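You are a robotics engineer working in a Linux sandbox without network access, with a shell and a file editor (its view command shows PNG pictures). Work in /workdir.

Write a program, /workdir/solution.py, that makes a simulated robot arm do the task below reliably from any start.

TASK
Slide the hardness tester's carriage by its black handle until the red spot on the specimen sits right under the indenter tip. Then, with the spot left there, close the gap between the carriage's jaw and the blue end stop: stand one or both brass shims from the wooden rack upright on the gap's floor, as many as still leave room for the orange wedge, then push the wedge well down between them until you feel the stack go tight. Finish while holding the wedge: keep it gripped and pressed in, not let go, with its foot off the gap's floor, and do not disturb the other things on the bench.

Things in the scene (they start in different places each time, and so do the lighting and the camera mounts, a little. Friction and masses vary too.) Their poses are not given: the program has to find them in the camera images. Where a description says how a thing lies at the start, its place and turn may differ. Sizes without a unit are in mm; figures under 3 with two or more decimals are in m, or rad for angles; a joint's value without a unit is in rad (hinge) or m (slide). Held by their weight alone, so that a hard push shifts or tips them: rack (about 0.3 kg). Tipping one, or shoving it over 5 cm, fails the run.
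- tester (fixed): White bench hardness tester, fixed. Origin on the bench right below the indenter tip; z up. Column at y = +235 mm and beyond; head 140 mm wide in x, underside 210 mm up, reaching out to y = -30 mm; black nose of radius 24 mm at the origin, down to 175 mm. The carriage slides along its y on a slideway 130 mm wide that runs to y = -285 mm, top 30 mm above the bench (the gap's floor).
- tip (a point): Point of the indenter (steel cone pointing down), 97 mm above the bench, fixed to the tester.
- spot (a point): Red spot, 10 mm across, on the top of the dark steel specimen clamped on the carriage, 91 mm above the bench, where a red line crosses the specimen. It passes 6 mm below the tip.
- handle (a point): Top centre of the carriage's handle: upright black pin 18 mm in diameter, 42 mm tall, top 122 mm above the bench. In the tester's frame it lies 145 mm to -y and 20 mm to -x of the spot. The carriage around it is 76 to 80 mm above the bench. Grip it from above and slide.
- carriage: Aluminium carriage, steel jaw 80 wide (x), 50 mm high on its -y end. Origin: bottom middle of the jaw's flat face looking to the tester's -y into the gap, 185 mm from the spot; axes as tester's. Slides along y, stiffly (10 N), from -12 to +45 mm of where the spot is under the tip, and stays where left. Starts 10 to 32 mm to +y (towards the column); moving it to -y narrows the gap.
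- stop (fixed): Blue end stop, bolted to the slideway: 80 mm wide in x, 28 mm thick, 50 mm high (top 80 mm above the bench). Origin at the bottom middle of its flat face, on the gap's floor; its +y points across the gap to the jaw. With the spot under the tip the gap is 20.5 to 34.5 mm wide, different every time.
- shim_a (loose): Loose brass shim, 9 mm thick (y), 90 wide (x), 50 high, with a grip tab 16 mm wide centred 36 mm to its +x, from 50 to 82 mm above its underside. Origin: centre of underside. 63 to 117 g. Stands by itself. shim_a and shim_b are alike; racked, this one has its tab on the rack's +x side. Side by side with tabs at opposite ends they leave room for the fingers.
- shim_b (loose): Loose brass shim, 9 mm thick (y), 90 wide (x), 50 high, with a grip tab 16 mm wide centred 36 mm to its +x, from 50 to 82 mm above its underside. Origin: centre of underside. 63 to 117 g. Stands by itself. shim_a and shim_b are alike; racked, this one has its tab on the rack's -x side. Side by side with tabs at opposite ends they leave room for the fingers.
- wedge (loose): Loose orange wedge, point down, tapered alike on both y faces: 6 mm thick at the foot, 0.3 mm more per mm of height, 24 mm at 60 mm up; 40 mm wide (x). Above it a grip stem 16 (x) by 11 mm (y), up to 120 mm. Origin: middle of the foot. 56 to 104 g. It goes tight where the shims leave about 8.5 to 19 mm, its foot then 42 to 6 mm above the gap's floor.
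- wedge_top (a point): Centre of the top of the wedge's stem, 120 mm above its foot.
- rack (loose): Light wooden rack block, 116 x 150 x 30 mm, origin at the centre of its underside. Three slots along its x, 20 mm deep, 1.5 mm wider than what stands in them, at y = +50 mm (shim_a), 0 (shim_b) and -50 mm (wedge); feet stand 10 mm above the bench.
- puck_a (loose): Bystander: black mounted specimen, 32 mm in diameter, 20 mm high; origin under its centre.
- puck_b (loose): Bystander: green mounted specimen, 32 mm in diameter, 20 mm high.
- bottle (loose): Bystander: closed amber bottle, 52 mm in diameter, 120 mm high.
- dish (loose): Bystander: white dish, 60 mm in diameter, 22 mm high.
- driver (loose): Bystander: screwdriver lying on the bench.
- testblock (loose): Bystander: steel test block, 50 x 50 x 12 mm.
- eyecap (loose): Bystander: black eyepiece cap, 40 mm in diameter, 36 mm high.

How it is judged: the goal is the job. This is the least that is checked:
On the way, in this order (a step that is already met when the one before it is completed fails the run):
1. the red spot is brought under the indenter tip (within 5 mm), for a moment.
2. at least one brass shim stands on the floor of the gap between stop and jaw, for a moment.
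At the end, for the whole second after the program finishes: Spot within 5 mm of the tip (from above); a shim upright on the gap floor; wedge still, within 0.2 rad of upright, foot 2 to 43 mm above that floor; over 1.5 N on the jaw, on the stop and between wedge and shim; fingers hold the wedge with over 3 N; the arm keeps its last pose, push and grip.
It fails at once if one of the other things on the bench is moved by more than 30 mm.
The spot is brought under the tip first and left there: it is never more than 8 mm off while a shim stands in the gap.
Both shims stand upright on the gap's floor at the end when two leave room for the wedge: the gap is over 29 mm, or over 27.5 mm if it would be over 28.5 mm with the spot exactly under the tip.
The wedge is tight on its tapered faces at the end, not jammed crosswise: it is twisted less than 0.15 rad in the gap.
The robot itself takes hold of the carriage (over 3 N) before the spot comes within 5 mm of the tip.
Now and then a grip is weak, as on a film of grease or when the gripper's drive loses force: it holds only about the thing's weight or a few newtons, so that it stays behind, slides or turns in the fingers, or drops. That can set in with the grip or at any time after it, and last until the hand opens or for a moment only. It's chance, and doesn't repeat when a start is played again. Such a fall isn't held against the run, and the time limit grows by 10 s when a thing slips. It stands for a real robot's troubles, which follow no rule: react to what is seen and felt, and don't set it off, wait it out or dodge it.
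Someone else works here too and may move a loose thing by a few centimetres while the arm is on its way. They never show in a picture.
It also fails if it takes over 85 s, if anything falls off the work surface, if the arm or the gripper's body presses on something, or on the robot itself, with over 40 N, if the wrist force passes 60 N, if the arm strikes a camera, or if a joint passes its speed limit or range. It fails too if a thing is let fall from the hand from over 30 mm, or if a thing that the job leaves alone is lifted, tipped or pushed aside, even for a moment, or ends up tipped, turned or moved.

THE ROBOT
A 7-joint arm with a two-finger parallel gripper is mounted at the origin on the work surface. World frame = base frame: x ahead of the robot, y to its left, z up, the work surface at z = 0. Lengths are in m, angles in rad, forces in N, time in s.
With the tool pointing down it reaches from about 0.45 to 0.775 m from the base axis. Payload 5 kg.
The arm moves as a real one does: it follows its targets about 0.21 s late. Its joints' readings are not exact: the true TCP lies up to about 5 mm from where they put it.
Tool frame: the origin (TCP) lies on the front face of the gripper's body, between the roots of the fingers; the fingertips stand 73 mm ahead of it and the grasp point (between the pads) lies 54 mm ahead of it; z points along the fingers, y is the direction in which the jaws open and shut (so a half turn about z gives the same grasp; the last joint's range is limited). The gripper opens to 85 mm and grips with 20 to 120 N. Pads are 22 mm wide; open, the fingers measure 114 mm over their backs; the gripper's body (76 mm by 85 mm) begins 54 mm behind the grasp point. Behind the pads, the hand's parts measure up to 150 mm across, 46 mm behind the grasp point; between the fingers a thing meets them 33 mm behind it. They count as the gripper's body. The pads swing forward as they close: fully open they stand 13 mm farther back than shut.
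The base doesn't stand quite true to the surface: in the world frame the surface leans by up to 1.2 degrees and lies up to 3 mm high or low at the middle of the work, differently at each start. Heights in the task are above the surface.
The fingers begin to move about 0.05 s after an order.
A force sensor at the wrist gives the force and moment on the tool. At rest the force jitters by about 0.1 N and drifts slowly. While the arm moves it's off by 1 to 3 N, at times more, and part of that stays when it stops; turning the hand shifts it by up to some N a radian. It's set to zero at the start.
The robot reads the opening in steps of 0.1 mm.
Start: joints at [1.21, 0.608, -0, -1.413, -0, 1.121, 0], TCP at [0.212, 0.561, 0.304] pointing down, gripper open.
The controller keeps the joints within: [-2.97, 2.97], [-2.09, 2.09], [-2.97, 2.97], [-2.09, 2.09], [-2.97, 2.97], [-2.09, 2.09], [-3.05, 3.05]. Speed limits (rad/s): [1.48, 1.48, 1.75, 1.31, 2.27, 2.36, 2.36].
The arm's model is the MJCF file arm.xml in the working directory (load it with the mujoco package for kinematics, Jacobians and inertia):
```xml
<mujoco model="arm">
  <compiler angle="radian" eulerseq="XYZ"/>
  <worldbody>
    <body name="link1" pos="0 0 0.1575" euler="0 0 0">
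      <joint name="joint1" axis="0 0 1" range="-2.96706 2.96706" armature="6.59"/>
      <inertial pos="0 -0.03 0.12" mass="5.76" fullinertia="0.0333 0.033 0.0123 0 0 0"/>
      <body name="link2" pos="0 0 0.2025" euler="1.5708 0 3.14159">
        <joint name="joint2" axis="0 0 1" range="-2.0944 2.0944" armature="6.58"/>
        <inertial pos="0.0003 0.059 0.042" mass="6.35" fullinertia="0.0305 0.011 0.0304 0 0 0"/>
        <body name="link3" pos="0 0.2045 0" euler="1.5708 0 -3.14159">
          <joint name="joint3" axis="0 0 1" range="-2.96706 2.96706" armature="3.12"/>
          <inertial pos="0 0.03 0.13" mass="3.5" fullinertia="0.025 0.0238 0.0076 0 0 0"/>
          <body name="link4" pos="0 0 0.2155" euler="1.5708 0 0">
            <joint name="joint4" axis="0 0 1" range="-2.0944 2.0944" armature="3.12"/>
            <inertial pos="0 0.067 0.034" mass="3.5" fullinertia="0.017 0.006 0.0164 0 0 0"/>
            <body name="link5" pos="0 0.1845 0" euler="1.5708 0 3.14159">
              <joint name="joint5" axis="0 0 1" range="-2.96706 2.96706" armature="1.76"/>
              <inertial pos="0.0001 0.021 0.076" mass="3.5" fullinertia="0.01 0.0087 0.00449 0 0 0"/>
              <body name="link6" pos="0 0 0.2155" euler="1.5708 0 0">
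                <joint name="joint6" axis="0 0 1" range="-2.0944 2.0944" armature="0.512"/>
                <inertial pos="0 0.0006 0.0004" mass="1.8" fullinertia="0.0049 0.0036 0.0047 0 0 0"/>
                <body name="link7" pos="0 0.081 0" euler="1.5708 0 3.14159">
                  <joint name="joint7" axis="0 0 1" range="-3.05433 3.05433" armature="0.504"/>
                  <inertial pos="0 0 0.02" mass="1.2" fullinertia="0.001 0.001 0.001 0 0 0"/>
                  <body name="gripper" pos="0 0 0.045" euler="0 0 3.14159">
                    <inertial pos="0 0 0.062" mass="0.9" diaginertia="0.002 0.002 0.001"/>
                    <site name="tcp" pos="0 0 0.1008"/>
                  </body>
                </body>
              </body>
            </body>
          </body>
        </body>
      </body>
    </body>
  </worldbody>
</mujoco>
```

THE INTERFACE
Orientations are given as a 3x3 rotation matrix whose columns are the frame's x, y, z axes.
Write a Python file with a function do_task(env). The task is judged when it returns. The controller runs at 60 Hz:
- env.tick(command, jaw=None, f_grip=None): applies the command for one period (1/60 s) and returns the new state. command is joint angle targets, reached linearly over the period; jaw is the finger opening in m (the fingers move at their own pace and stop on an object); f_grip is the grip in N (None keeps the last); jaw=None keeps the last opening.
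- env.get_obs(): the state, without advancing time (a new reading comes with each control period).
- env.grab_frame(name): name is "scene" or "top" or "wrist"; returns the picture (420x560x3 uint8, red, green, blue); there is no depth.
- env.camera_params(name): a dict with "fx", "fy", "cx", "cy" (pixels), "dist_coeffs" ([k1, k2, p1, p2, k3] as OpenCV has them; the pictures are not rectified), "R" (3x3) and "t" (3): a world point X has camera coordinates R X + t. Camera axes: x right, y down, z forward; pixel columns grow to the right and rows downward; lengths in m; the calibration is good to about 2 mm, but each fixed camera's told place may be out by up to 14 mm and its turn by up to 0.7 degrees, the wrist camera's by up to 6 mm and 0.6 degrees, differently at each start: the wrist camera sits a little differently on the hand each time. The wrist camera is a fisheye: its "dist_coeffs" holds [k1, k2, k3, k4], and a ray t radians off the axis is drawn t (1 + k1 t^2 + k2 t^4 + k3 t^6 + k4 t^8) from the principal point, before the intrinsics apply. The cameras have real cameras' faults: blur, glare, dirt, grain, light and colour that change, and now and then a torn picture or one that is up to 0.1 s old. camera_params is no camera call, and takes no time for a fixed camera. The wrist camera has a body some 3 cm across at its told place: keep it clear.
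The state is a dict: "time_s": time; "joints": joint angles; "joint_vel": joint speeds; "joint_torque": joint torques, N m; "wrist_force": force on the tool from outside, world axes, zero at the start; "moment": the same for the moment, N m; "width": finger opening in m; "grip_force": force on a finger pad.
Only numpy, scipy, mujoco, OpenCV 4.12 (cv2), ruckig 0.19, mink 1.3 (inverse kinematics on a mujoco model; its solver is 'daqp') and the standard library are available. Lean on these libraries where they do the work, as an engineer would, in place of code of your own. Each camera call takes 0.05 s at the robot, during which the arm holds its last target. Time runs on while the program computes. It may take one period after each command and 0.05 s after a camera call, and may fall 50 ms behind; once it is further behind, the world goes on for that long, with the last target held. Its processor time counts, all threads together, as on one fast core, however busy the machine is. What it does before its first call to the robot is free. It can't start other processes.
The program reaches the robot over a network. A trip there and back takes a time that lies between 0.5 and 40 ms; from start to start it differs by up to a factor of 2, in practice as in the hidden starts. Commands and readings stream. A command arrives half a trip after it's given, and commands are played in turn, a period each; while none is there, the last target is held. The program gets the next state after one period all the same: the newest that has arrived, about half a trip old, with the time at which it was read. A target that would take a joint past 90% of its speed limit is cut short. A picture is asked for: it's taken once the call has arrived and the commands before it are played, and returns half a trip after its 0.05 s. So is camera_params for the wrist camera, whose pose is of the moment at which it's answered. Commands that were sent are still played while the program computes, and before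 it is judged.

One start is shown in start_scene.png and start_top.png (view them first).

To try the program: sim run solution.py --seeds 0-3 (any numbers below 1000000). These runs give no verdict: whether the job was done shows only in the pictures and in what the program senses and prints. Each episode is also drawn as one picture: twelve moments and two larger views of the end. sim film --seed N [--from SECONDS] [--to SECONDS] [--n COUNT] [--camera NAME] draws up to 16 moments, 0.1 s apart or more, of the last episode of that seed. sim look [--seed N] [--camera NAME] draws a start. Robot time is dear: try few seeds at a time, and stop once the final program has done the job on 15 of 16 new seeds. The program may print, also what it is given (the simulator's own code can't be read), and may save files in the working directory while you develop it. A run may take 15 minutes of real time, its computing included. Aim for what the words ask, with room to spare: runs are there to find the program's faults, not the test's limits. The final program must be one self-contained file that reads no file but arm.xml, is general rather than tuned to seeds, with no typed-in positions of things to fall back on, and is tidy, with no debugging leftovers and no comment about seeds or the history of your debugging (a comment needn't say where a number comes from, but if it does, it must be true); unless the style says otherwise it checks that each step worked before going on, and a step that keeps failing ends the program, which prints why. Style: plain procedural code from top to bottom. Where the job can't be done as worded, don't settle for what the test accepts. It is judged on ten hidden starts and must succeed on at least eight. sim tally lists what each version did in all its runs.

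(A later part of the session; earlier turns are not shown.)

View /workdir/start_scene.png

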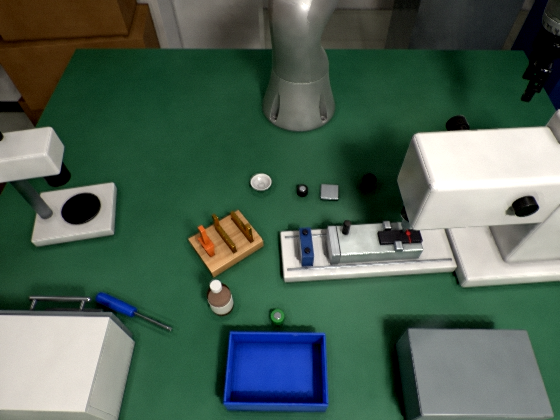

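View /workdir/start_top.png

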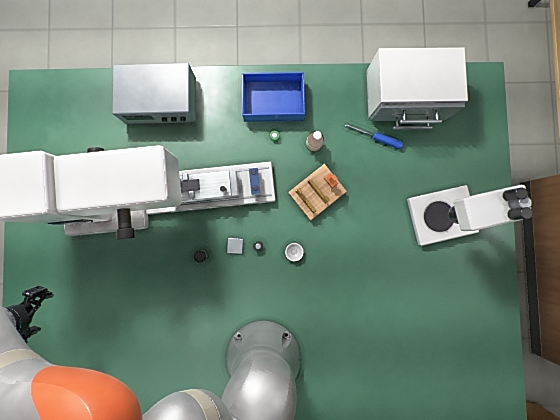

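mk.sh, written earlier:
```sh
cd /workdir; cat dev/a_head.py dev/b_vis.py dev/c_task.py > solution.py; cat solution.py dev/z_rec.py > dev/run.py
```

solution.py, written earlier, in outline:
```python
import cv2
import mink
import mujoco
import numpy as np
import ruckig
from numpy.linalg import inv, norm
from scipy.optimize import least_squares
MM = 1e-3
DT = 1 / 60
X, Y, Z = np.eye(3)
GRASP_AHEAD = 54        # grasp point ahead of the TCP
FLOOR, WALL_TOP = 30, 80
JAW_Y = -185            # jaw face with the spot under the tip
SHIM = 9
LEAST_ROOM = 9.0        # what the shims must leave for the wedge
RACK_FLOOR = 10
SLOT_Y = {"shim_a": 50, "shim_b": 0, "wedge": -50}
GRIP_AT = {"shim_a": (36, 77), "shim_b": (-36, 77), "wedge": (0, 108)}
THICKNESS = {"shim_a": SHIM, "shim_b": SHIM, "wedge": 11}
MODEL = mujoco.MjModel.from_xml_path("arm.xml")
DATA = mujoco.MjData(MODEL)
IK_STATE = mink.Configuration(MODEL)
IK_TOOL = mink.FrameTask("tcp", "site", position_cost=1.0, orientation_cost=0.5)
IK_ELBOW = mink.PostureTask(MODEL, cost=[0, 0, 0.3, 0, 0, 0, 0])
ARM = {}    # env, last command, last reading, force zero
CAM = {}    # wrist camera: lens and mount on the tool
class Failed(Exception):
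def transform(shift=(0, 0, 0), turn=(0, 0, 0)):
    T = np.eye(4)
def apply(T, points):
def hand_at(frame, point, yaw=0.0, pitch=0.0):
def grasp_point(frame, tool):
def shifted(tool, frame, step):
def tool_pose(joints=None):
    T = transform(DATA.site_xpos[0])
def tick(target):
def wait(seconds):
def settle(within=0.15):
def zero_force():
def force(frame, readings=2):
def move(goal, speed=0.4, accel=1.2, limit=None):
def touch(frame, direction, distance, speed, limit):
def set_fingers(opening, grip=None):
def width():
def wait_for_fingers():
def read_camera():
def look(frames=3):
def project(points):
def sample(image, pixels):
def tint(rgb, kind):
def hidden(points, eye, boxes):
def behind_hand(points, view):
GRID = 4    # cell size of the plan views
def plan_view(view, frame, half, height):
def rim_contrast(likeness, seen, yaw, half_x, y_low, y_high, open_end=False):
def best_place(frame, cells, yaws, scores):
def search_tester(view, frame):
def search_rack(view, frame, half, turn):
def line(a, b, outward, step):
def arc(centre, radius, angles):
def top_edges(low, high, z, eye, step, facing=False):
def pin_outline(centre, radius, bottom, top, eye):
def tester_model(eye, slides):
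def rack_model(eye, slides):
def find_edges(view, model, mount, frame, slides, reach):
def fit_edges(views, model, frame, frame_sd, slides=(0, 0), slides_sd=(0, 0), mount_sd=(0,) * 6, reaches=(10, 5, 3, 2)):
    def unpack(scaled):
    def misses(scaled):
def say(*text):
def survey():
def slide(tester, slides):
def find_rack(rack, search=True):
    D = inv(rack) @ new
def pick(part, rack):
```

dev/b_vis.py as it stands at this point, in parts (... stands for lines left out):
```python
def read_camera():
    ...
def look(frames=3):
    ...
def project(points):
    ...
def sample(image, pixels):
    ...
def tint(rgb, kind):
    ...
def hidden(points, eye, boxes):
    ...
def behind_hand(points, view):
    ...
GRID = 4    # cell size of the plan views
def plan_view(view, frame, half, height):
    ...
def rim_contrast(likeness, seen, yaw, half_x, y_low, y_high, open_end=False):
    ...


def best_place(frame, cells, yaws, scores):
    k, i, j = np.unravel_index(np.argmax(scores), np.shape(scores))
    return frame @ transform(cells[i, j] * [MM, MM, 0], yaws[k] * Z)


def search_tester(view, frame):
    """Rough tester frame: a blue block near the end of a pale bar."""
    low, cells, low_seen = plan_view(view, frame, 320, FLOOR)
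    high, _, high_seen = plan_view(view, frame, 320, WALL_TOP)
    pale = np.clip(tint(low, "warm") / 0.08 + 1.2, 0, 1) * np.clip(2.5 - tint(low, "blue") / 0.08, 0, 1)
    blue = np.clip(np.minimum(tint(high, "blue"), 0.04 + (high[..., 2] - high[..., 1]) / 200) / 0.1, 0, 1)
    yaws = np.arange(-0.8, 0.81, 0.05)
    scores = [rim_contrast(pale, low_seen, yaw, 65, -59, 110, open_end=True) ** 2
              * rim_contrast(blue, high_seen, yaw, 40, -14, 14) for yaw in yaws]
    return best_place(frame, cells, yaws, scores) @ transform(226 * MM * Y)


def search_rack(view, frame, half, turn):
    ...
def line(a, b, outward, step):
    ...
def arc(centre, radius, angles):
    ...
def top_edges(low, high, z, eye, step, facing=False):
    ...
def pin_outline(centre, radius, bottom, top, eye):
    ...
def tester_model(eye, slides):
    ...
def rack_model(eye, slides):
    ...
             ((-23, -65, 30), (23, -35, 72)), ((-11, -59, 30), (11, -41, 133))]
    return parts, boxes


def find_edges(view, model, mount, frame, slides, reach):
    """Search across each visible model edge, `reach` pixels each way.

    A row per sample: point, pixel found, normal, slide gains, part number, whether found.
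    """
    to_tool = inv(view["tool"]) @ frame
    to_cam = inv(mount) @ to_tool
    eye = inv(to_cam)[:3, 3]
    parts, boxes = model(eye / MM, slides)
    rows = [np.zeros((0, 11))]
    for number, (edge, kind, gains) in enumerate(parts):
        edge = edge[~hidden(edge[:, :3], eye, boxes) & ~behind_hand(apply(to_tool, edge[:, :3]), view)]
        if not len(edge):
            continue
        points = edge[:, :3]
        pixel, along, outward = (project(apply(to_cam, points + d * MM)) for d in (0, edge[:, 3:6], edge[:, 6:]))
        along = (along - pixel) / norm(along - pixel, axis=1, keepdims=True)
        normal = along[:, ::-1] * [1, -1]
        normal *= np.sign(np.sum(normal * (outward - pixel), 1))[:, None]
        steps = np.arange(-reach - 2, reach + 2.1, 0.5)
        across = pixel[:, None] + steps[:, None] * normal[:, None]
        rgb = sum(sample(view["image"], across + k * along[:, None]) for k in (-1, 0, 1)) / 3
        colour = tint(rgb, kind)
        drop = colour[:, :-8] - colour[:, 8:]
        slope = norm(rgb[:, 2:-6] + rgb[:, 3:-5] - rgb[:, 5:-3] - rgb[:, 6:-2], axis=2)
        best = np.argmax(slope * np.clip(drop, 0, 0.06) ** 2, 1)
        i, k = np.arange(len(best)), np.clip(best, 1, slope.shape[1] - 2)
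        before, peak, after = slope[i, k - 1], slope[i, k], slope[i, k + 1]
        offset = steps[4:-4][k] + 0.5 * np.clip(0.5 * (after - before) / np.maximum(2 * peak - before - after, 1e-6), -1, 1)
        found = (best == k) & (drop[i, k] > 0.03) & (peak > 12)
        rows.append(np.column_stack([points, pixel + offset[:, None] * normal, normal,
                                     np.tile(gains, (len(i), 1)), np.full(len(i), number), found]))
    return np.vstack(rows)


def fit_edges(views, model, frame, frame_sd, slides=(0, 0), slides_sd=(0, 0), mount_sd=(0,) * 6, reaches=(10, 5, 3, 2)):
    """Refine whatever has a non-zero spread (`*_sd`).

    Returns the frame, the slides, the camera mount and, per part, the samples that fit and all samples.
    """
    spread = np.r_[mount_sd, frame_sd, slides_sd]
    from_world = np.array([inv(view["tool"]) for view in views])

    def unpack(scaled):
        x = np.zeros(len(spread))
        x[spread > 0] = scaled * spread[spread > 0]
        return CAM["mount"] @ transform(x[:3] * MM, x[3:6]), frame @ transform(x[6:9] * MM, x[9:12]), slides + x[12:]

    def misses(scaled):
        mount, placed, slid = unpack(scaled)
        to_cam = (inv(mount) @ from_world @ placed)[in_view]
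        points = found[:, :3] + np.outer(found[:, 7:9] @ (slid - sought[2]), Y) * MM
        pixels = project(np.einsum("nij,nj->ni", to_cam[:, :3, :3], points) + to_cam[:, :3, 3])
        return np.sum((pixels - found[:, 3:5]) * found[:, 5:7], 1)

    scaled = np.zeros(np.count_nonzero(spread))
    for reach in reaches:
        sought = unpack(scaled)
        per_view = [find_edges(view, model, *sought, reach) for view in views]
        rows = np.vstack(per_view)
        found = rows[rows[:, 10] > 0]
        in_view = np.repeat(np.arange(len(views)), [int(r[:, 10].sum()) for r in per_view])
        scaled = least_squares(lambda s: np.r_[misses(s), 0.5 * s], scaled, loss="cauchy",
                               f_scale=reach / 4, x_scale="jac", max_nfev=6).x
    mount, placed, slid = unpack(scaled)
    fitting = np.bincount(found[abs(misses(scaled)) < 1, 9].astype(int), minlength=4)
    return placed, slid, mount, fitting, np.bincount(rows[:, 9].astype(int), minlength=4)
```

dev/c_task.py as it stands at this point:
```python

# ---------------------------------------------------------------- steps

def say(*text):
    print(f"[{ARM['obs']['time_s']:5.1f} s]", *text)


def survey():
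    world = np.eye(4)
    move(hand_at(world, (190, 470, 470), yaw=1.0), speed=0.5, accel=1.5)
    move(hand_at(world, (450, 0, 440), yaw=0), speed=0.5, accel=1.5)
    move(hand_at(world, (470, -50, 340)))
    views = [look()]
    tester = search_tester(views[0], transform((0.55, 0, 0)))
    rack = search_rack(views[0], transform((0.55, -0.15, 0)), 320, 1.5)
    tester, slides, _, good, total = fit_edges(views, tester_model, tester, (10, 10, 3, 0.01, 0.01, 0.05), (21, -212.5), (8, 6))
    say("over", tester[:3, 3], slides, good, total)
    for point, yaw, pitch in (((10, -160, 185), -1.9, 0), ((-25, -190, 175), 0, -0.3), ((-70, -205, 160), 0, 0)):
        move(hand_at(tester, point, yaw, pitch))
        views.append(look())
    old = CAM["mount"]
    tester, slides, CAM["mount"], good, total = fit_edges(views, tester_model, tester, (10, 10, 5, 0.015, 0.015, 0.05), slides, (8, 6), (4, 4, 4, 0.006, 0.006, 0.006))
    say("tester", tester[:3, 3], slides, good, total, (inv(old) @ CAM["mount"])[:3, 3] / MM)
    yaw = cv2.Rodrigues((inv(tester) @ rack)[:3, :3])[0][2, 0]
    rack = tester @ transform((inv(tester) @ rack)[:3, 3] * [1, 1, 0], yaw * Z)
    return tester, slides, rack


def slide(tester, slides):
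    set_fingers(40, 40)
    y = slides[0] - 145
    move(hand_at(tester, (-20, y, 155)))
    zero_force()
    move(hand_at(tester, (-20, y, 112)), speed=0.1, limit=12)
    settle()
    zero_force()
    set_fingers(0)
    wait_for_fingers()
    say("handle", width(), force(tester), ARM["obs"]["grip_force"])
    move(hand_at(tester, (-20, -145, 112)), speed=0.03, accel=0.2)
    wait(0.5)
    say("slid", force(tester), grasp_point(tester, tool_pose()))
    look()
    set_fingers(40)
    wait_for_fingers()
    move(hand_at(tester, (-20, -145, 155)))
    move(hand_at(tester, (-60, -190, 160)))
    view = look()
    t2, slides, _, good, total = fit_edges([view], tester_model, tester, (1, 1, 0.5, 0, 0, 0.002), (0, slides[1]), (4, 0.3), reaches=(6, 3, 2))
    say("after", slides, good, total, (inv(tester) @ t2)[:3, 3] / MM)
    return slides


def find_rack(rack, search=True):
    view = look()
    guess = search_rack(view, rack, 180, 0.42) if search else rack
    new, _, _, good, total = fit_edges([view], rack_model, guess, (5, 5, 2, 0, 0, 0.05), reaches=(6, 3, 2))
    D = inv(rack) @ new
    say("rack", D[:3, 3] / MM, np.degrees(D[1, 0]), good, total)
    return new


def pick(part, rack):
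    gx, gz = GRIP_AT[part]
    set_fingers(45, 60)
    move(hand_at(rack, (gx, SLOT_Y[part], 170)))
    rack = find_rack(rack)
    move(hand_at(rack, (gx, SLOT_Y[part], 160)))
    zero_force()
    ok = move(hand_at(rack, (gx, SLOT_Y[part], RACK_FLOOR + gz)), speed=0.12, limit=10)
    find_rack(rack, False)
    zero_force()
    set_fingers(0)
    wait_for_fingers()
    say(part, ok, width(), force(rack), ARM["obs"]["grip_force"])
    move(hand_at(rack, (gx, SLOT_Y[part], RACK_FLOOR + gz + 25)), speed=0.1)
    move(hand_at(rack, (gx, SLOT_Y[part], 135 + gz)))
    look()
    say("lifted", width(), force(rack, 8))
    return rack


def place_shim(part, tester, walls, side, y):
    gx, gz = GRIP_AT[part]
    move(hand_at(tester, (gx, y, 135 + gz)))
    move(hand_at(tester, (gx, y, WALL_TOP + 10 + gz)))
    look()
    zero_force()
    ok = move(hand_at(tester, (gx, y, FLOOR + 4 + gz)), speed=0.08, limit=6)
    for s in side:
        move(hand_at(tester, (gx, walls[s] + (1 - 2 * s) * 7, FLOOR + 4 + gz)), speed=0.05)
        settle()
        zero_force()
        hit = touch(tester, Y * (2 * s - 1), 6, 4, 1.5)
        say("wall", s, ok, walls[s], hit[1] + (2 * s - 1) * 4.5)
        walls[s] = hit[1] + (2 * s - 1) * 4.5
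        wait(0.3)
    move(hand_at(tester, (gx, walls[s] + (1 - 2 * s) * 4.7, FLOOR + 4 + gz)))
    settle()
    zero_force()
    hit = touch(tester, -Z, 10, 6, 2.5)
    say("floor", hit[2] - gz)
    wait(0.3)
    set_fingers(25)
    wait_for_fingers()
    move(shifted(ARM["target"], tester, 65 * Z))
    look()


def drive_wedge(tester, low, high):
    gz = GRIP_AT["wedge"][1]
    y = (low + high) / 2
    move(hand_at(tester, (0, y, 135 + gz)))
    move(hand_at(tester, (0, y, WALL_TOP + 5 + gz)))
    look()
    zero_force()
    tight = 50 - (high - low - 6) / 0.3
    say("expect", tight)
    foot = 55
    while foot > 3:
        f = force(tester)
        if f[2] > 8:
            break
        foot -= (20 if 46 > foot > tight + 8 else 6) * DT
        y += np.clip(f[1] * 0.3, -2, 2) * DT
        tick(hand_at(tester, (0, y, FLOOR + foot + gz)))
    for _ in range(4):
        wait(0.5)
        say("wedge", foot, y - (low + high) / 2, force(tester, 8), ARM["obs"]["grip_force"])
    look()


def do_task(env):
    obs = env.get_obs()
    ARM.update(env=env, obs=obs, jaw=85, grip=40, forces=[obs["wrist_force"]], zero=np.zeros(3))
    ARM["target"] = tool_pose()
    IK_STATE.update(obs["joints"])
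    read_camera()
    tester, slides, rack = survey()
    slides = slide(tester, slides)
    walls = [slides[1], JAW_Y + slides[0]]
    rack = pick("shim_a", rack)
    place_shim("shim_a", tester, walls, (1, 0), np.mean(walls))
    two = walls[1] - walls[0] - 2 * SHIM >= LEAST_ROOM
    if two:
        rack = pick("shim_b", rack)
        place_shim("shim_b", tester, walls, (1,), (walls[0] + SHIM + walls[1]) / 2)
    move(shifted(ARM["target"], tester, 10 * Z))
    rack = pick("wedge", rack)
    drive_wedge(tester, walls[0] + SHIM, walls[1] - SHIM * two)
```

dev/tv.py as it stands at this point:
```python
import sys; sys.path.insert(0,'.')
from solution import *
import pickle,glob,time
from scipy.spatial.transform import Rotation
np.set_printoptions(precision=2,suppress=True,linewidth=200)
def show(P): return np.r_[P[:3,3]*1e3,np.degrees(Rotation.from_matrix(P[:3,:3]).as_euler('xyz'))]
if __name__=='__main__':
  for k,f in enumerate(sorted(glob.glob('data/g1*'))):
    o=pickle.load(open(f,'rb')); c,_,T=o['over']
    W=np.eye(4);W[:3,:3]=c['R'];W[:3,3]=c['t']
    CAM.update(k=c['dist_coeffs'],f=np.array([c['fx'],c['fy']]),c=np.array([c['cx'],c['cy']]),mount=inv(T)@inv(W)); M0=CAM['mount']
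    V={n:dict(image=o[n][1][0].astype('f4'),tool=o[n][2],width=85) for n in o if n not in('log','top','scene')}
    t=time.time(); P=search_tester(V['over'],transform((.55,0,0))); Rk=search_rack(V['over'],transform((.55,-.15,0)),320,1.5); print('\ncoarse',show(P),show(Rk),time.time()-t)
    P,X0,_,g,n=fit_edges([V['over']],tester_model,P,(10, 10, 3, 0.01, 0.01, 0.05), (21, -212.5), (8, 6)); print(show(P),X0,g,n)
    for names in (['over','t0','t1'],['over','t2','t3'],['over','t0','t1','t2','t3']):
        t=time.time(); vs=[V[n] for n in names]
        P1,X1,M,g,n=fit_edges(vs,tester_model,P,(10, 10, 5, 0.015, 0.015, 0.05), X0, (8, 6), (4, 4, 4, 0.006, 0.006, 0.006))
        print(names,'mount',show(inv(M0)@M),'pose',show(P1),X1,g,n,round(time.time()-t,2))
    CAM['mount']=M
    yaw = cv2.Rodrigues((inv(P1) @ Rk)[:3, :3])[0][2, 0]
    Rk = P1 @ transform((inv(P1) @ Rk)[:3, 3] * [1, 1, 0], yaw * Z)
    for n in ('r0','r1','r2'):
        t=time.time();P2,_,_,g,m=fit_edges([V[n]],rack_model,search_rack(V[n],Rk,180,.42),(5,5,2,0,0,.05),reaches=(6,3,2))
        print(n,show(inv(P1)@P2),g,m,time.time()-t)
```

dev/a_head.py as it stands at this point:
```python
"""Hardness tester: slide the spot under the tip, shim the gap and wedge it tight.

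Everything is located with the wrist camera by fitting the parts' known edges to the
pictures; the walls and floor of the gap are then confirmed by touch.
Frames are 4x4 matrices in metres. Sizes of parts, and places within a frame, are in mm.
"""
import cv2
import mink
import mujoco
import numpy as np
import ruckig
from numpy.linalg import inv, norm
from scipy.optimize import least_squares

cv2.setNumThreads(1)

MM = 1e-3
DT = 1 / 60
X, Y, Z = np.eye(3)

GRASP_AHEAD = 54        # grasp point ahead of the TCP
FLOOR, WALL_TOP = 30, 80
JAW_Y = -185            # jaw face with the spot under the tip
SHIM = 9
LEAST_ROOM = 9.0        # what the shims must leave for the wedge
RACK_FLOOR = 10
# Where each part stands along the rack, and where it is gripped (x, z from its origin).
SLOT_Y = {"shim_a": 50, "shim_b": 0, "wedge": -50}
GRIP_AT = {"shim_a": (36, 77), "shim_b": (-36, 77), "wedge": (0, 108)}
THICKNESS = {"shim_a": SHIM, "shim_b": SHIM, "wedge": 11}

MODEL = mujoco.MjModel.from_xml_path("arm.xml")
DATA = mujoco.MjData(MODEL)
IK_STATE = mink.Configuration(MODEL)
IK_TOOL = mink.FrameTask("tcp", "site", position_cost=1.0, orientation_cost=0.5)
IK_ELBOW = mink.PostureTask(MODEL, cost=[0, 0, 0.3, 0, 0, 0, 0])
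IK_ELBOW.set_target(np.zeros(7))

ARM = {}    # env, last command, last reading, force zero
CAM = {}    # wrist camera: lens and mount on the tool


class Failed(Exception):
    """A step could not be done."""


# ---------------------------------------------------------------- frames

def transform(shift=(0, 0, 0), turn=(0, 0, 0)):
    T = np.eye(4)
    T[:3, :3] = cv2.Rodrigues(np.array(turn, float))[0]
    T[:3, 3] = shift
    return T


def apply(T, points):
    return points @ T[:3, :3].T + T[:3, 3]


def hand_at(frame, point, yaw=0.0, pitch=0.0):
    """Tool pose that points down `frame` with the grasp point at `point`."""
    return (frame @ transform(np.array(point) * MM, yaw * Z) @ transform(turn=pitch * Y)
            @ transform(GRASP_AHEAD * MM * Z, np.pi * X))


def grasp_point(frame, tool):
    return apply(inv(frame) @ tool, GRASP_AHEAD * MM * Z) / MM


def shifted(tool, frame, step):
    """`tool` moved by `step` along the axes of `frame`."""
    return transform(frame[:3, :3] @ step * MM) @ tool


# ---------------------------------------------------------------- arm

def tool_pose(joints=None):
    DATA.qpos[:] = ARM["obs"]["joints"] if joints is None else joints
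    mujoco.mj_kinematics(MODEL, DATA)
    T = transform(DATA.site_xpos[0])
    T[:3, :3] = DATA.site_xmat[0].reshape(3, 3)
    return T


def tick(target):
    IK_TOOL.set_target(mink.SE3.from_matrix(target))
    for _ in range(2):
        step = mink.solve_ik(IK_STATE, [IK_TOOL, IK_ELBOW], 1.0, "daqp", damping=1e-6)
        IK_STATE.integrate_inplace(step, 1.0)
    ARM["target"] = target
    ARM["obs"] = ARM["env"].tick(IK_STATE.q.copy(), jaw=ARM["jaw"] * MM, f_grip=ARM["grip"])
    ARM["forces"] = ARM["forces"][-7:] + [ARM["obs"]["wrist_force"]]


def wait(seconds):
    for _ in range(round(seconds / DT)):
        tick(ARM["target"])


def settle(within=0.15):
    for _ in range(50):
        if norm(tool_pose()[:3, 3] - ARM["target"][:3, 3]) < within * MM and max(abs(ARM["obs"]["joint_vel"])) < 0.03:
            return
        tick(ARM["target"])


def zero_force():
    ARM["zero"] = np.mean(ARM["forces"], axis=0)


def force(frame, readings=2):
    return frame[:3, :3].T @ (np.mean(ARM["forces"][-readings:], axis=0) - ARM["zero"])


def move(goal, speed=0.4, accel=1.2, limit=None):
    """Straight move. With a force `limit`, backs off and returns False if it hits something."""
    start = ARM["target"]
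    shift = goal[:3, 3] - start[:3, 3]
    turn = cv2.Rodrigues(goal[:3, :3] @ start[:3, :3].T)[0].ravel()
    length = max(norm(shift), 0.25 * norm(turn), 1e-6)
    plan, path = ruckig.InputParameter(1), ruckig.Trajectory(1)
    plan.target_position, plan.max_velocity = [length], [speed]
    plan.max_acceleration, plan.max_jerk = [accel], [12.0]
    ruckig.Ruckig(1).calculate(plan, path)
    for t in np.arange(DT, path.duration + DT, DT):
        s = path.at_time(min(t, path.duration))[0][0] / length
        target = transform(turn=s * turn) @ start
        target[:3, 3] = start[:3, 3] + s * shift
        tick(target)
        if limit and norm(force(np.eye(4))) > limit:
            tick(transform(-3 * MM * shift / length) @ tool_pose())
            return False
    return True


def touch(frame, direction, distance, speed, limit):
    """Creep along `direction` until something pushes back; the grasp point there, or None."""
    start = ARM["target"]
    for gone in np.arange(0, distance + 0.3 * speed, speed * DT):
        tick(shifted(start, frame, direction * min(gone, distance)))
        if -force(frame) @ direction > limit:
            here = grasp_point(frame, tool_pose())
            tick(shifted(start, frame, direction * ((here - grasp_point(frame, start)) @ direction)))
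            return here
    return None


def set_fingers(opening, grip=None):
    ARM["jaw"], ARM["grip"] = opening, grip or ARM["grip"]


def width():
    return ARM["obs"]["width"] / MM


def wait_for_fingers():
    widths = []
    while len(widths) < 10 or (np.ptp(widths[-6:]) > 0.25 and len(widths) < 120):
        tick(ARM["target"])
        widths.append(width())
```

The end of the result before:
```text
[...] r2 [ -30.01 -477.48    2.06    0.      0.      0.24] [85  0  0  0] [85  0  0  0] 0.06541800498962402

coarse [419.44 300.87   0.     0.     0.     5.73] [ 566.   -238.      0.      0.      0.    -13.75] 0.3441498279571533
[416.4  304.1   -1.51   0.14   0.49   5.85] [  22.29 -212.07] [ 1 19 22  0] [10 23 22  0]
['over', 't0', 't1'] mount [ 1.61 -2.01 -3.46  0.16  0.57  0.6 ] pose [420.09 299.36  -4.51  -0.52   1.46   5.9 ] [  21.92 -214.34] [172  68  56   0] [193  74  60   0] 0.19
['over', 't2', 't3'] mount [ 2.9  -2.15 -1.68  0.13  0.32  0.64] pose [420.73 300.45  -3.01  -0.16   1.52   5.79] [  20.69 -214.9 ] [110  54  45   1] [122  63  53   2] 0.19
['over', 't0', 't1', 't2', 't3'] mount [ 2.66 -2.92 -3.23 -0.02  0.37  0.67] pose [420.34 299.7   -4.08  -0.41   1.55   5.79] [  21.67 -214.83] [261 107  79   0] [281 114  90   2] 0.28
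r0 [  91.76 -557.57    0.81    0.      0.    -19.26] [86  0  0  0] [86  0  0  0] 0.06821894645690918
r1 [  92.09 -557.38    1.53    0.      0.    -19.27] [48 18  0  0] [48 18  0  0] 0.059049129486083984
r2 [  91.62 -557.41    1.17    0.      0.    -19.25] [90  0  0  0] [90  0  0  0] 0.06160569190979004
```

```bash
cd /workdir; python - <<'E'
s=open('dev/b_vis.py').read()
s=s.replace('''        scaled = least_squares(lambda s: np.r_[misses(s), 0.5 * s], scaled, loss="cauchy",
                               f_scale=reach / 4, x_scale="jac", max_nfev=6).x
''','''        for _ in range(3):
            weight = (1 + (4 * misses(scaled) / reach) ** 2) ** -0.5
            scaled = least_squares(lambda s: np.r_[weight * misses(s), reach / 2 * s], scaled,
                                   x_scale="jac", max_nfev=2).x
''')
s=s.replace('''def search_tester(view, frame):
    """Rough tester frame: a blue block near the end of a pale bar."""
    low, cells, low_seen = plan_view(view, frame, 320, FLOOR)
    high, _, high_seen = plan_view(view, frame, 320, WALL_TOP)''','''def search_tester(view, frame, half, turn):
    """Rough tester frame: a blue block near the end of a pale bar."""
    low, cells, low_seen = plan_view(view, frame, half, FLOOR)
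    high, _, high_seen = plan_view(view, frame, half, WALL_TOP)''').replace("np.arange(-0.8, 0.81, 0.05)","np.arange(-turn, turn + 0.01, turn / 10)")
open('dev/b_vis.py','w').write(s)
s=open('dev/c_task.py').read()
a=s.index('    tester = search_tester'); b=s.index('    old = CAM')
s=s[:a]+'''    tester = search_tester(views[0], transform((0.55, 0, 0)), 300, 0.7)
    rack = search_rack(views[0], transform((0.55, -0.15, 0)), 300, 1.5)
    say("over", tester[:3, 3])
    move(hand_at(tester, (-76, -200, 175)))
    views.append(look())
    tester = search_tester(views[1], tester @ transform(-226 * MM * Y), 160, 0.2)
    tester, slides, _, good, total = fit_edges(views[1:], tester_model, tester, (10, 10, 4, 0.01, 0.01, 0.05), (21, -212.5), (8, 6))
    say("first", tester[:3, 3], slides, good, total)
    for point, yaw, pitch in (((10, -165, 175), -1.9, 0), ((-25, -175, 165), 0, -0.35)):
        move(hand_at(tester, point, yaw, pitch))
        views.append(look())
'''+s[b:]
open('dev/c_task.py','w').write(s)
s=open('dev/tv.py').read()
s=s.replace("transform((.55,0,0)))","transform((.55,0,0)),300,.7)").replace("P,X0,_,g,n=fit_edges([V['over']],tester_model,P,(10, 10, 3,","P=search_tester(V['t0'],P@transform(-226*MM*Y),160,.2);print(show(P));P,X0,_,g,n=fit_edges([V['t0']],tester_model,P,(10, 10, 4,")
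open('dev/tv.py','w').write(s)
E
sh dev/mk.sh; OMP_NUM_THREADS=1 python dev/tv.py
python - <<'E'
import sys; sys.path.insert(0,'/workdir')
from solution import *
c=np.array([.0756,.0159,-.0689])
for a in (((10,-165,175),-1.9,0),((-25,-175,165),0,-.35),((-76,-200,175),0,0)): print(apply(hand_at(np.eye(4),*a),c))
E
```

```text

coarse [465.11 241.03   0.     0.     0.   -12.03] [ 442.   -250.      0.      0.      0.    -10.31] 0.26168322563171387
[442.81 244.63   0.     0.     0.    -6.3 ]
[444.27 243.35   0.69  -0.07   0.4   -6.39] [  19.45 -208.62] [67 23 10  0] [67 23 22  0]
['over', 't0', 't1'] mount [-2.07 -2.25 -0.36  0.39  0.29  0.3 ] pose [448.97 243.58   1.17   0.15   0.6   -6.57] [  19.82 -207.6 ] [129  74  15   0] [143  74  52   2] 0.2
['over', 't2', 't3'] mount [-2.13 -3.24 -1.2   0.25  0.33  0.26] pose [448.3  243.32   0.39  -0.13   0.62  -6.56] [  21.01 -207.8 ] [97 87 21  0] [107  88  49   4] 0.2
['over', 't0', 't1', 't2', 't3'] mount [-2.66 -2.84 -0.47  0.27  0.4   0.37] pose [449.03 243.51   1.28   0.22   0.74  -6.63] [  21.   -207.47] [221 140  25   0] [242 141  79   4] 0.26
r0 [  51.52 -496.71    0.65    0.      0.     -1.93] [81  0  0  0] [81  0  0  0] 0.08385896682739258
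r1 [  51.88 -496.99    1.06    0.      0.     -1.89] [51 18  0  0] [51 18  0  0] 0.07964086532592773
r2 [  51.62 -497.15    0.59    0.      0.     -1.98] [83  0  0  0] [86  0  0  0] 0.08432626724243164

coarse [581.81 265.45   0.     0.     0.    -4.01] [ 510.   -202.      0.      0.      0.     -6.88] 0.2659623622894287
[591.09 268.62   0.     0.     0.    -6.3 ]
[588.37 268.61  -4.77   0.29  -0.01  -5.75] [  15.87 -210.23] [49 23 16  0] [66 23 22  0]
['over', 't0', 't1'] mount [-1.35 -5.29 -1.59 -0.03 -0.03  0.07] pose [593.77 269.91  -4.67   0.39   0.3   -5.82] [  16.12 -209.79] [157  79  48   0] [217  79  54   1] 0.2
['over', 't2', 't3'] mount [-3.03  0.64  0.62  0.06 -0.07  0.05] pose [588.11 272.17  -4.14   0.55   0.19  -5.82] [  17.58 -209.98] [88 77 33  2] [178  91  48   3] 0.19
['over', 't0', 't1', 't2', 't3'] mount [-1.14 -5.43 -1.48 -0.05 -0.06  0.07] pose [593.93 270.02  -4.44   0.48   0.34  -5.88] [  16.29 -209.93] [252 148  71   0] [314 148  82   5] 0.25
r0 [ -30.32 -477.26    1.19    0.      0.      0.24] [80  0  0  0] [80  0  0  0] 0.07289528846740723
r1 [ -30.08 -477.1     1.79    0.      0.      0.24] [49 18  0  0] [49 18  0  0] 0.07683181762695312
r2 [ -30.45 -477.42    1.62   -0.      0.      0.21] [85  0  0  0] [85  0  0  0] 0.07911014556884766

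coarse [410.46 299.79   0.     0.     0.     8.02] [ 566.   -238.      0.      0.      0.    -13.75] 0.2710883617401123
[414.39 304.34   0.     0.     0.     6.88]
[415.1  304.45  -4.33   0.2    0.81   6.35] [  23.09 -214.5 ] [89 23 20  0] [95 23 22  0]
['over', 't0', 't1'] mount [ 2.53 -1.98 -1.48  0.29  0.39  0.33] pose [419.53 299.5   -5.66  -0.35   1.17   6.12] [  22.04 -214.22] [154  68  54   0] [174  74  60   0] 0.23
['over', 't2', 't3'] mount [ 1.28 -2.53 -0.59  0.25  0.35  0.28] pose [419.76 301.42  -4.08   0.1    1.     6.1 ] [  22.52 -214.23] [80 41 31  2] [109  65  51   2] 0.19
['over', 't0', 't1', 't2', 't3'] mount [ 0.73 -0.13 -0.87  0.26  0.42  0.34] pose [417.47 301.31  -5.58  -0.51   0.98   6.17] [  21.76 -214.71] [129  81  51   0] [285 115  87   2] 0.25
r0 [  89.41 -557.93   -0.93    0.      0.    -19.3 ] [86  0  0  0] [86  0  0  0] 0.07687592506408691
r1 [  89.7  -558.13   -0.45    0.      0.    -19.29] [49 18  0  0] [49 18  0  0] 0.07806682586669922
r2 [  92.1  -557.49   -0.79    0.      0.    -19.3 ] [89  0  0  0] [89  0  0  0] 0.08286309242248535
[-0.02948686 -0.23139998  0.2979    ]
[ 0.00387444 -0.1909      0.30637198]
[-0.0004 -0.2159  0.2979]
```

```bash
cd /workdir; python - <<'E'
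s=open('dev/b_vis.py').read()
s=s.replace('''        rows.append(np.column_stack([points, pixel''','''        unslid = points - np.dot(gains, slides) * MM * Y
        rows.append(np.column_stack([unslid, pixel''')
s=s.replace("A row per sample: point, pixel found","A row per sample: point (with the slides at zero), pixel found")
a=s.index('def fit_edges')
s=s[:a]+'''def fit_edges(views, model, frame, frame_sd, slides=(0, 0), slides_sd=(0, 0), mount_sd=(0,) * 6,
              reaches=(6, 3, 2), matches=None):
    """Refine whatever has a non-zero spread (`*_sd`), starting from `matches` if there are any.

    Glare makes parts look a little fatter or thinner, so each part's swell (pixels) is fitted too.
    """
    spread = np.r_[mount_sd, frame_sd, slides_sd, (0.1, 0.2, 0.5, 0.5)]
    from_world = np.array([inv(view["tool"]) for view in views])

    def unpack(scaled):
        x = np.zeros(len(spread))
        x[spread > 0] = scaled * spread[spread > 0]
        return (CAM["mount"] @ transform(x[:3] * MM, x[3:6]), frame @ transform(x[6:9] * MM, x[9:12]),
                slides + x[12:14], x[14:])

    def misses(scaled):
        mount, placed, slid, swell = unpack(scaled)
        to_cam = (inv(mount) @ from_world @ placed)[in_view]
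        points = found[:, :3] + np.outer(found[:, 7:9] @ slid, Y) * MM
        pixels = project(np.einsum("nij,nj->ni", to_cam[:, :3, :3], points) + to_cam[:, :3, 3])
        return np.sum((pixels - found[:, 3:5]) * found[:, 5:7], 1) + swell[part]

    scaled = np.zeros(np.count_nonzero(spread))
    for stage, reach in enumerate(reaches):
        if stage or matches is None:
            matches = [find_edges(view, model, *unpack(scaled)[:3], reach) for view in views]
        rows = np.vstack(matches)
        found = rows[rows[:, 10] > 0]
        part = found[:, 9].astype(int)
        in_view = np.repeat(np.arange(len(views)), [int(m[:, 10].sum()) for m in matches])
        for tolerance in (reach / 4,) * 2 if stage else (4 * reach, reach / 2, reach / 4):
            weight = (1 + (misses(scaled) / tolerance) ** 2) ** -0.5
            scaled = least_squares(lambda s: np.r_[weight * misses(s), s], scaled, x_scale="jac", max_nfev=2).x
    mount, placed, slid, _ = unpack(scaled)
    return {"frame": placed, "slides": slid, "mount": mount, "matches": matches,
            "fitting": np.bincount(part[abs(misses(scaled)) < 1], minlength=4),
            "sought": np.bincount(rows[:, 9].astype(int), minlength=4)}

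'''
open('dev/b_vis.py','w').write(s)
s=open('dev/c_task.py').read()
a=s.index('def survey'); b=s.index('    yaw = cv2.Rod')
s=s[:a]+'''def fit_tester(view, tester, slides):
    """The tester as it appears in one close picture."""
    rough = search_tester(view, tester @ transform(-226 * MM * Y), 160, 0.2)
    return fit_edges([view], tester_model, rough, (10, 10, 4, 0.01, 0.01, 0.05), slides, (8, 6), reaches=(10, 5, 2))


def calibrate(views, fits):
    return fit_edges(views, tester_model, fits[0]["frame"], (10, 10, 8, 0.02, 0.02, 0.05), fits[0]["slides"], (8, 6),
                     (5, 5, 5, 0.008, 0.008, 0.008), reaches=(3, 3, 2), matches=[f["matches"][0] for f in fits] + [np.zeros((0, 11))])


def survey():
    world = np.eye(4)
    move(hand_at(world, (190, 470, 470), yaw=1.0), speed=0.5, accel=1.5)
    move(hand_at(world, (450, 0, 440), yaw=0), speed=0.5, accel=1.5)
    move(hand_at(world, (470, -50, 340)))
    overview = look()
    tester = search_tester(overview, transform((0.55, 0, 0)), 300, 0.7)
    rack = search_rack(overview, transform((0.55, -0.15, 0)), 300, 1.5)
    views, fits, slides = [], [], (21, -212.5)
    for point, yaw, pitch in (((-76, -200, 175), 0, 0), ((30, -165, 175), -1.9, 0), ((-25, -175, 165), 0, -0.35)):
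        move(hand_at(tester, point, yaw, pitch))
        views.append(look())
        fits.append(fit_tester(views[-1], tester, slides))
        tester, slides = fits[0]["frame"], fits[0]["slides"]
        say("view", fits[-1]["frame"][:3, 3], fits[-1]["slides"], fits[-1]["fitting"], fits[-1]["sought"])
    fit = calibrate(views + [overview], fits)
    say("tester", fit["frame"][:3, 3], fit["slides"], fit["fitting"], fit["sought"], (inv(CAM["mount"]) @ fit["mount"])[:3, 3] / MM)
    tester, slides, CAM["mount"] = fit["frame"], fit["slides"], fit["mount"]
'''+s[b:]
s=s.replace('''    t2, slides, _, good, total = fit_edges([view], tester_model, tester, (1, 1, 0.5, 0, 0, 0.002), (0, slides[1]), (4, 0.3), reaches=(6, 3, 2))
    say("after", slides, good, total, (inv(tester) @ t2)[:3, 3] / MM)
    return slides''','''    fit = fit_edges([view], tester_model, tester, (1, 1, 0.5, 0, 0, 0.002), (0, slides[1]), (4, 0.3))
    say("after", fit["slides"], fit["fitting"], fit["sought"], (inv(tester) @ fit["frame"])[:3, 3] / MM)
    return fit["slides"]''')
s=s.replace('''    new, _, _, good, total = fit_edges([view], rack_model, guess, (5, 5, 2, 0, 0, 0.05), reaches=(6, 3, 2))
''','''    fit = fit_edges([view], rack_model, guess, (5, 5, 2, 0, 0, 0.05))
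    new, good, total = fit["frame"], fit["fitting"], fit["sought"]
''')
open('dev/c_task.py','w').write(s)
s=open('dev/tv.py').read()
s=s[:s.index("    P=search_tester(V['t0']")]+'''    for names in (['t0','t1'],['t0','t2','t3'],['t0','t1','t2','t3']):
        t=time.time(); vs=[V[n] for n in names]; fits=[]; Q=P; sl=(21,-212.5)
        for v in vs:
            fits.append(fit_tester(v,Q,sl)); Q=fits[0]['frame']; sl=fits[0]['slides']
            if len(vs)==4: print('   ',show(fits[-1]['frame']),fits[-1]['slides'],fits[-1]['fitting'],fits[-1]['sought'])
        F=calibrate(vs+[V['over']],fits)
        print(names,'mount',show(inv(M0)@F['mount']),'pose',show(F['frame']),F['slides'],F['fitting'],F['sought'],round(time.time()-t,2))
'''
open('dev/tv.py','w').write(s)
E
sh dev/mk.sh; OMP_NUM_THREADS=1 python dev/tv.py
```

```text

coarse [465.11 241.03   0.     0.     0.   -12.03] [ 442.   -250.      0.      0.      0.    -10.31] 0.2682373523712158
['t0', 't1'] mount [0.01 0.83 0.48 0.47 0.34 0.2 ] pose [445.76 241.54   1.54   0.28   0.56  -6.46] [  19.44 -207.8 ] [114  56  26   0] [143  74  52   2] 0.4
['t0', 't2', 't3'] mount [-1.63 -0.31  0.12  0.44  0.19  0.11] pose [446.88 244.32   1.52  -0.03   0.19  -6.4 ] [  18.95 -208.61] [102  63  26   0] [171 109  71   4] 0.58
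    [444.16 243.45   1.01  -0.04   0.32  -6.36] [  19.52 -208.7 ] [67 23 12  0] [67 23 22  0]
    [448.38 247.59   0.93   0.11   0.33  -6.49] [  23.71 -207.56] [55 28  2  0] [66 28  4  0]
    [452.36 248.02   0.87   0.06   0.51  -6.45] [  19.64 -209.7 ] [58 40 22  0] [80 41 22  0]
    [445.85 244.04   3.75   0.04   0.29  -6.62] [  20.2  -209.13] [15 17  2  1] [15 17  4  2]
['t0', 't1', 't2', 't3'] mount [-0.51 -0.61  0.45  0.32  0.28  0.26] pose [446.73 242.48   2.58   0.44   0.48  -6.51] [  20.33 -207.7 ] [138  73  33   0] [239 137  79   4] 0.7

coarse [581.81 265.45   0.     0.     0.    -4.01] [ 510.   -202.      0.      0.      0.     -6.88] 0.2537674903869629
['t0', 't1'] mount [ 0.69 -2.91 -0.51 -0.01 -0.05  0.06] pose [591.27 268.06  -3.5    0.78   0.25  -5.8 ] [  16.74 -209.4 ] [143  59  45   0] [213  79  55   1] 0.42
['t0', 't2', 't3'] mount [-0.12 -0.19  0.72  0.11  0.01 -0.04] pose [588.82 268.8   -2.59   1.08   0.08  -5.75] [  17.17 -209.18] [124  69  42   3] [246 115  70   3] 0.63
    [588.53 268.64  -4.48   0.33   0.05  -5.78] [  16.45 -210.21] [49 23 12  0] [66 23 22  0]
    [591.9  275.14  -4.94   0.36   0.27  -5.72] [  18.21 -209.56] [50 28  6  0] [64 28  6  0]
    [597.96 273.7   -4.48   0.42   0.48  -5.82] [  16.42 -210.14] [79 46 22  0] [79 46 22  1]
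    [588.65 269.32  -2.57   0.42  -0.04  -5.61] [  17.31 -210.38] [15 17  3  4] [15 17  4  4]
['t0', 't1', 't2', 't3'] mount [ 0.06 -1.66 -0.05  0.22  0.1  -0.12] pose [590.45 268.21  -3.35   0.84  -0.04  -5.58] [  17.03 -209.39] [162  76  47   3] [309 143  81   5] 0.76

coarse [410.46 299.79   0.     0.     0.     8.02] [ 566.   -238.      0.      0.      0.    -13.75] 0.268796443939209
['t0', 't1'] mount [ 0.31  1.12 -0.16  0.32  0.34  0.34] pose [416.44 302.16  -5.57  -0.38   0.97   6.15] [  21.92 -214.44] [103  63  44   0] [168  74  58   0] 0.44
['t0', 't2', 't3'] mount [-2.15  1.7   0.36  0.28  0.33  0.4 ] pose [415.75 304.73  -5.2   -0.26   1.04   6.09] [  22.   -214.44] [131  65  53   0] [240  87  72   2] 0.57
    [415.08 304.48  -4.33   0.17   0.88   6.37] [  22.79 -214.48] [89 23 21  0] [94 23 22  0]
    [423.86 303.33  -4.96   0.12   1.1    6.28] [  24.67 -213.8 ] [61 28  9  0] [63 28 12  0]
    [424.31 296.78  -4.38   0.18   1.36   6.3 ] [  23.28 -214.15] [67 18 15  0] [67 23 22  0]
    [413.76 303.86  -4.37   0.23   0.71   6.61] [  23.95 -214.61] [20 18  6  1] [21 18  6  2]
['t0', 't1', 't2', 't3'] mount [-0.68  1.86  0.26  0.21  0.32  0.39] pose [415.31 303.34  -5.11  -0.28   0.99   6.09] [  22.1 -214.5] [125  82  52   0] [283 115  86   2] 0.72
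```

```bash
cd /workdir; python - <<'E'
s=open('dev/b_vis.py').read()
a=s.index('        for tolerance in'); b=s.index('    mount, placed, slid, _ =')
s=s[:a]+'''        miss = misses(scaled)
        slope = approx_fprime(scaled, misses, 1e-4).reshape(len(miss), len(scaled))
        step = np.zeros(len(scaled))
        for tolerance in reach * np.array([4, 1, 0.5, 0.25, 0.25, 0.25, 0.25]):
            weighted = slope.T / (1 + ((miss + slope @ step) / tolerance) ** 2)
            step = -np.linalg.solve(weighted @ slope + np.eye(len(step)), weighted @ miss + scaled)
        scaled = scaled + step
'''+s[b:]
open('dev/b_vis.py','w').write(s)
E
sed -i 's/import least_squares/import approx_fprime/' dev/a_head.py
sh dev/mk.sh; OMP_NUM_THREADS=1 python dev/tv.py
```

```text

coarse [465.11 241.03   0.     0.     0.   -12.03] [ 442.   -250.      0.      0.      0.    -10.31] 0.38028955459594727
['t0', 't1'] mount [-2.58 -2.25 -0.18  0.41  0.38  0.39] pose [449.12 243.62   2.12   0.49   0.66  -6.62] [  20.33 -207.16] [134  74  29   0] [148  74  52   2] 0.29
['t0', 't2', 't3'] mount [-2.88 -3.68 -0.15  0.12  0.43  0.58] pose [449.75 243.62   3.3    0.78   0.79  -6.86] [  21.58 -206.9 ] [165 108  46   3] [175 108  71   4] 0.36
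    [444.22 243.41   0.86  -0.05   0.36  -6.38] [  19.34 -208.68] [67 23 12  0] [67 23 22  0]
    [448.43 247.57   0.89   0.1    0.35  -6.51] [  23.65 -207.55] [56 28  2  0] [67 28  4  0]
    [452.06 245.44   0.77   0.01   0.51  -6.45] [  22.13 -207.17] [73 40 22  0] [80 41 22  0]
    [446.13 243.93   3.3   -0.     0.36  -6.76] [  20.15 -209.17] [15 17  2  1] [15 17  4  2]
['t0', 't1', 't2', 't3'] mount [-3.04 -3.63 -0.1   0.14  0.46  0.57] pose [449.63 243.55   3.36   0.87   0.85  -6.82] [  21.91 -206.74] [226 135  58   3] [247 136  79   4] 0.46

coarse [581.81 265.45   0.     0.     0.    -4.01] [ 510.   -202.      0.      0.      0.     -6.88] 0.2832775115966797
['t0', 't1'] mount [-0.86 -5.32 -1.22 -0.03 -0.12  0.08] pose [593.86 269.99  -3.06   0.85   0.33  -5.85] [  16.7  -209.31] [158  79  50   0] [217  79  54   0] 0.26
['t0', 't2', 't3'] mount [-0.96 -5.77 -1.16 -0.1  -0.1   0.1 ] pose [594.21 270.16  -2.56   0.96   0.33  -5.94] [  16.88 -209.42] [205 120  63   2] [247 120  72   2] 0.37
    [588.3  268.72  -4.16   0.35  -0.1   -5.7 ] [  16.06 -210.21] [49 23 20  0] [66 23 22  0]
    [591.98 275.15  -4.85   0.4    0.2   -5.73] [  18.56 -209.52] [50 28  6  0] [64 28  6  0]
    [598.   273.69  -4.4    0.45   0.46  -5.82] [  16.48 -210.09] [78 46 22  0] [79 46 22  1]
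    [588.75 269.38  -2.46   0.41  -0.16  -5.61] [  17.21 -210.42] [15 17  3  4] [15 17  4  4]
['t0', 't1', 't2', 't3'] mount [-0.92 -5.68 -1.11 -0.08 -0.11  0.1 ] pose [594.13 270.08  -2.52   1.01   0.35  -5.92] [  17.03 -209.25] [253 147  73   2] [314 148  82   2] 0.66

coarse [410.46 299.79   0.     0.     0.     8.02] [ 566.   -238.      0.      0.      0.    -13.75] 0.3532886505126953
['t0', 't1'] mount [ 2.74 -2.19 -1.06  0.25  0.38  0.45] pose [419.79 299.44  -5.37  -0.2    1.32   5.99] [  22.11 -214.02] [175  77  56   0] [195  79  60   0] 0.33
['t0', 't2', 't3'] mount [ 3.01 -3.1  -0.97  0.06  0.3   0.55] pose [420.09 299.83  -4.47  -0.1    1.5    5.89] [  21.76 -214.29] [198  80  68   0] [217  87  75   2] 0.52
    [415.07 304.43  -4.44   0.18   0.94   6.35] [  22.81 -214.53] [89 23 22  0] [95 23 22  0]
    [423.85 303.37  -4.95   0.13   1.1    6.28] [  24.67 -213.82] [61 28  9  0] [63 28 12  0]
    [424.3  296.75  -4.47   0.18   1.37   6.3 ] [  23.35 -214.13] [67 18 16  0] [67 23 22  0]
    [414.81 304.43  -2.87   0.23   0.79   6.54] [  23.1  -214.77] [21 18  4  2] [21 18  4  2]
['t0', 't1', 't2', 't3'] mount [ 3.05 -3.12 -0.96  0.06  0.3   0.55] pose [420.11 299.73  -4.42   0.01   1.51   5.87] [  22.2  -214.13] [261 111  81   0] [283 120  91   2] 0.71
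```

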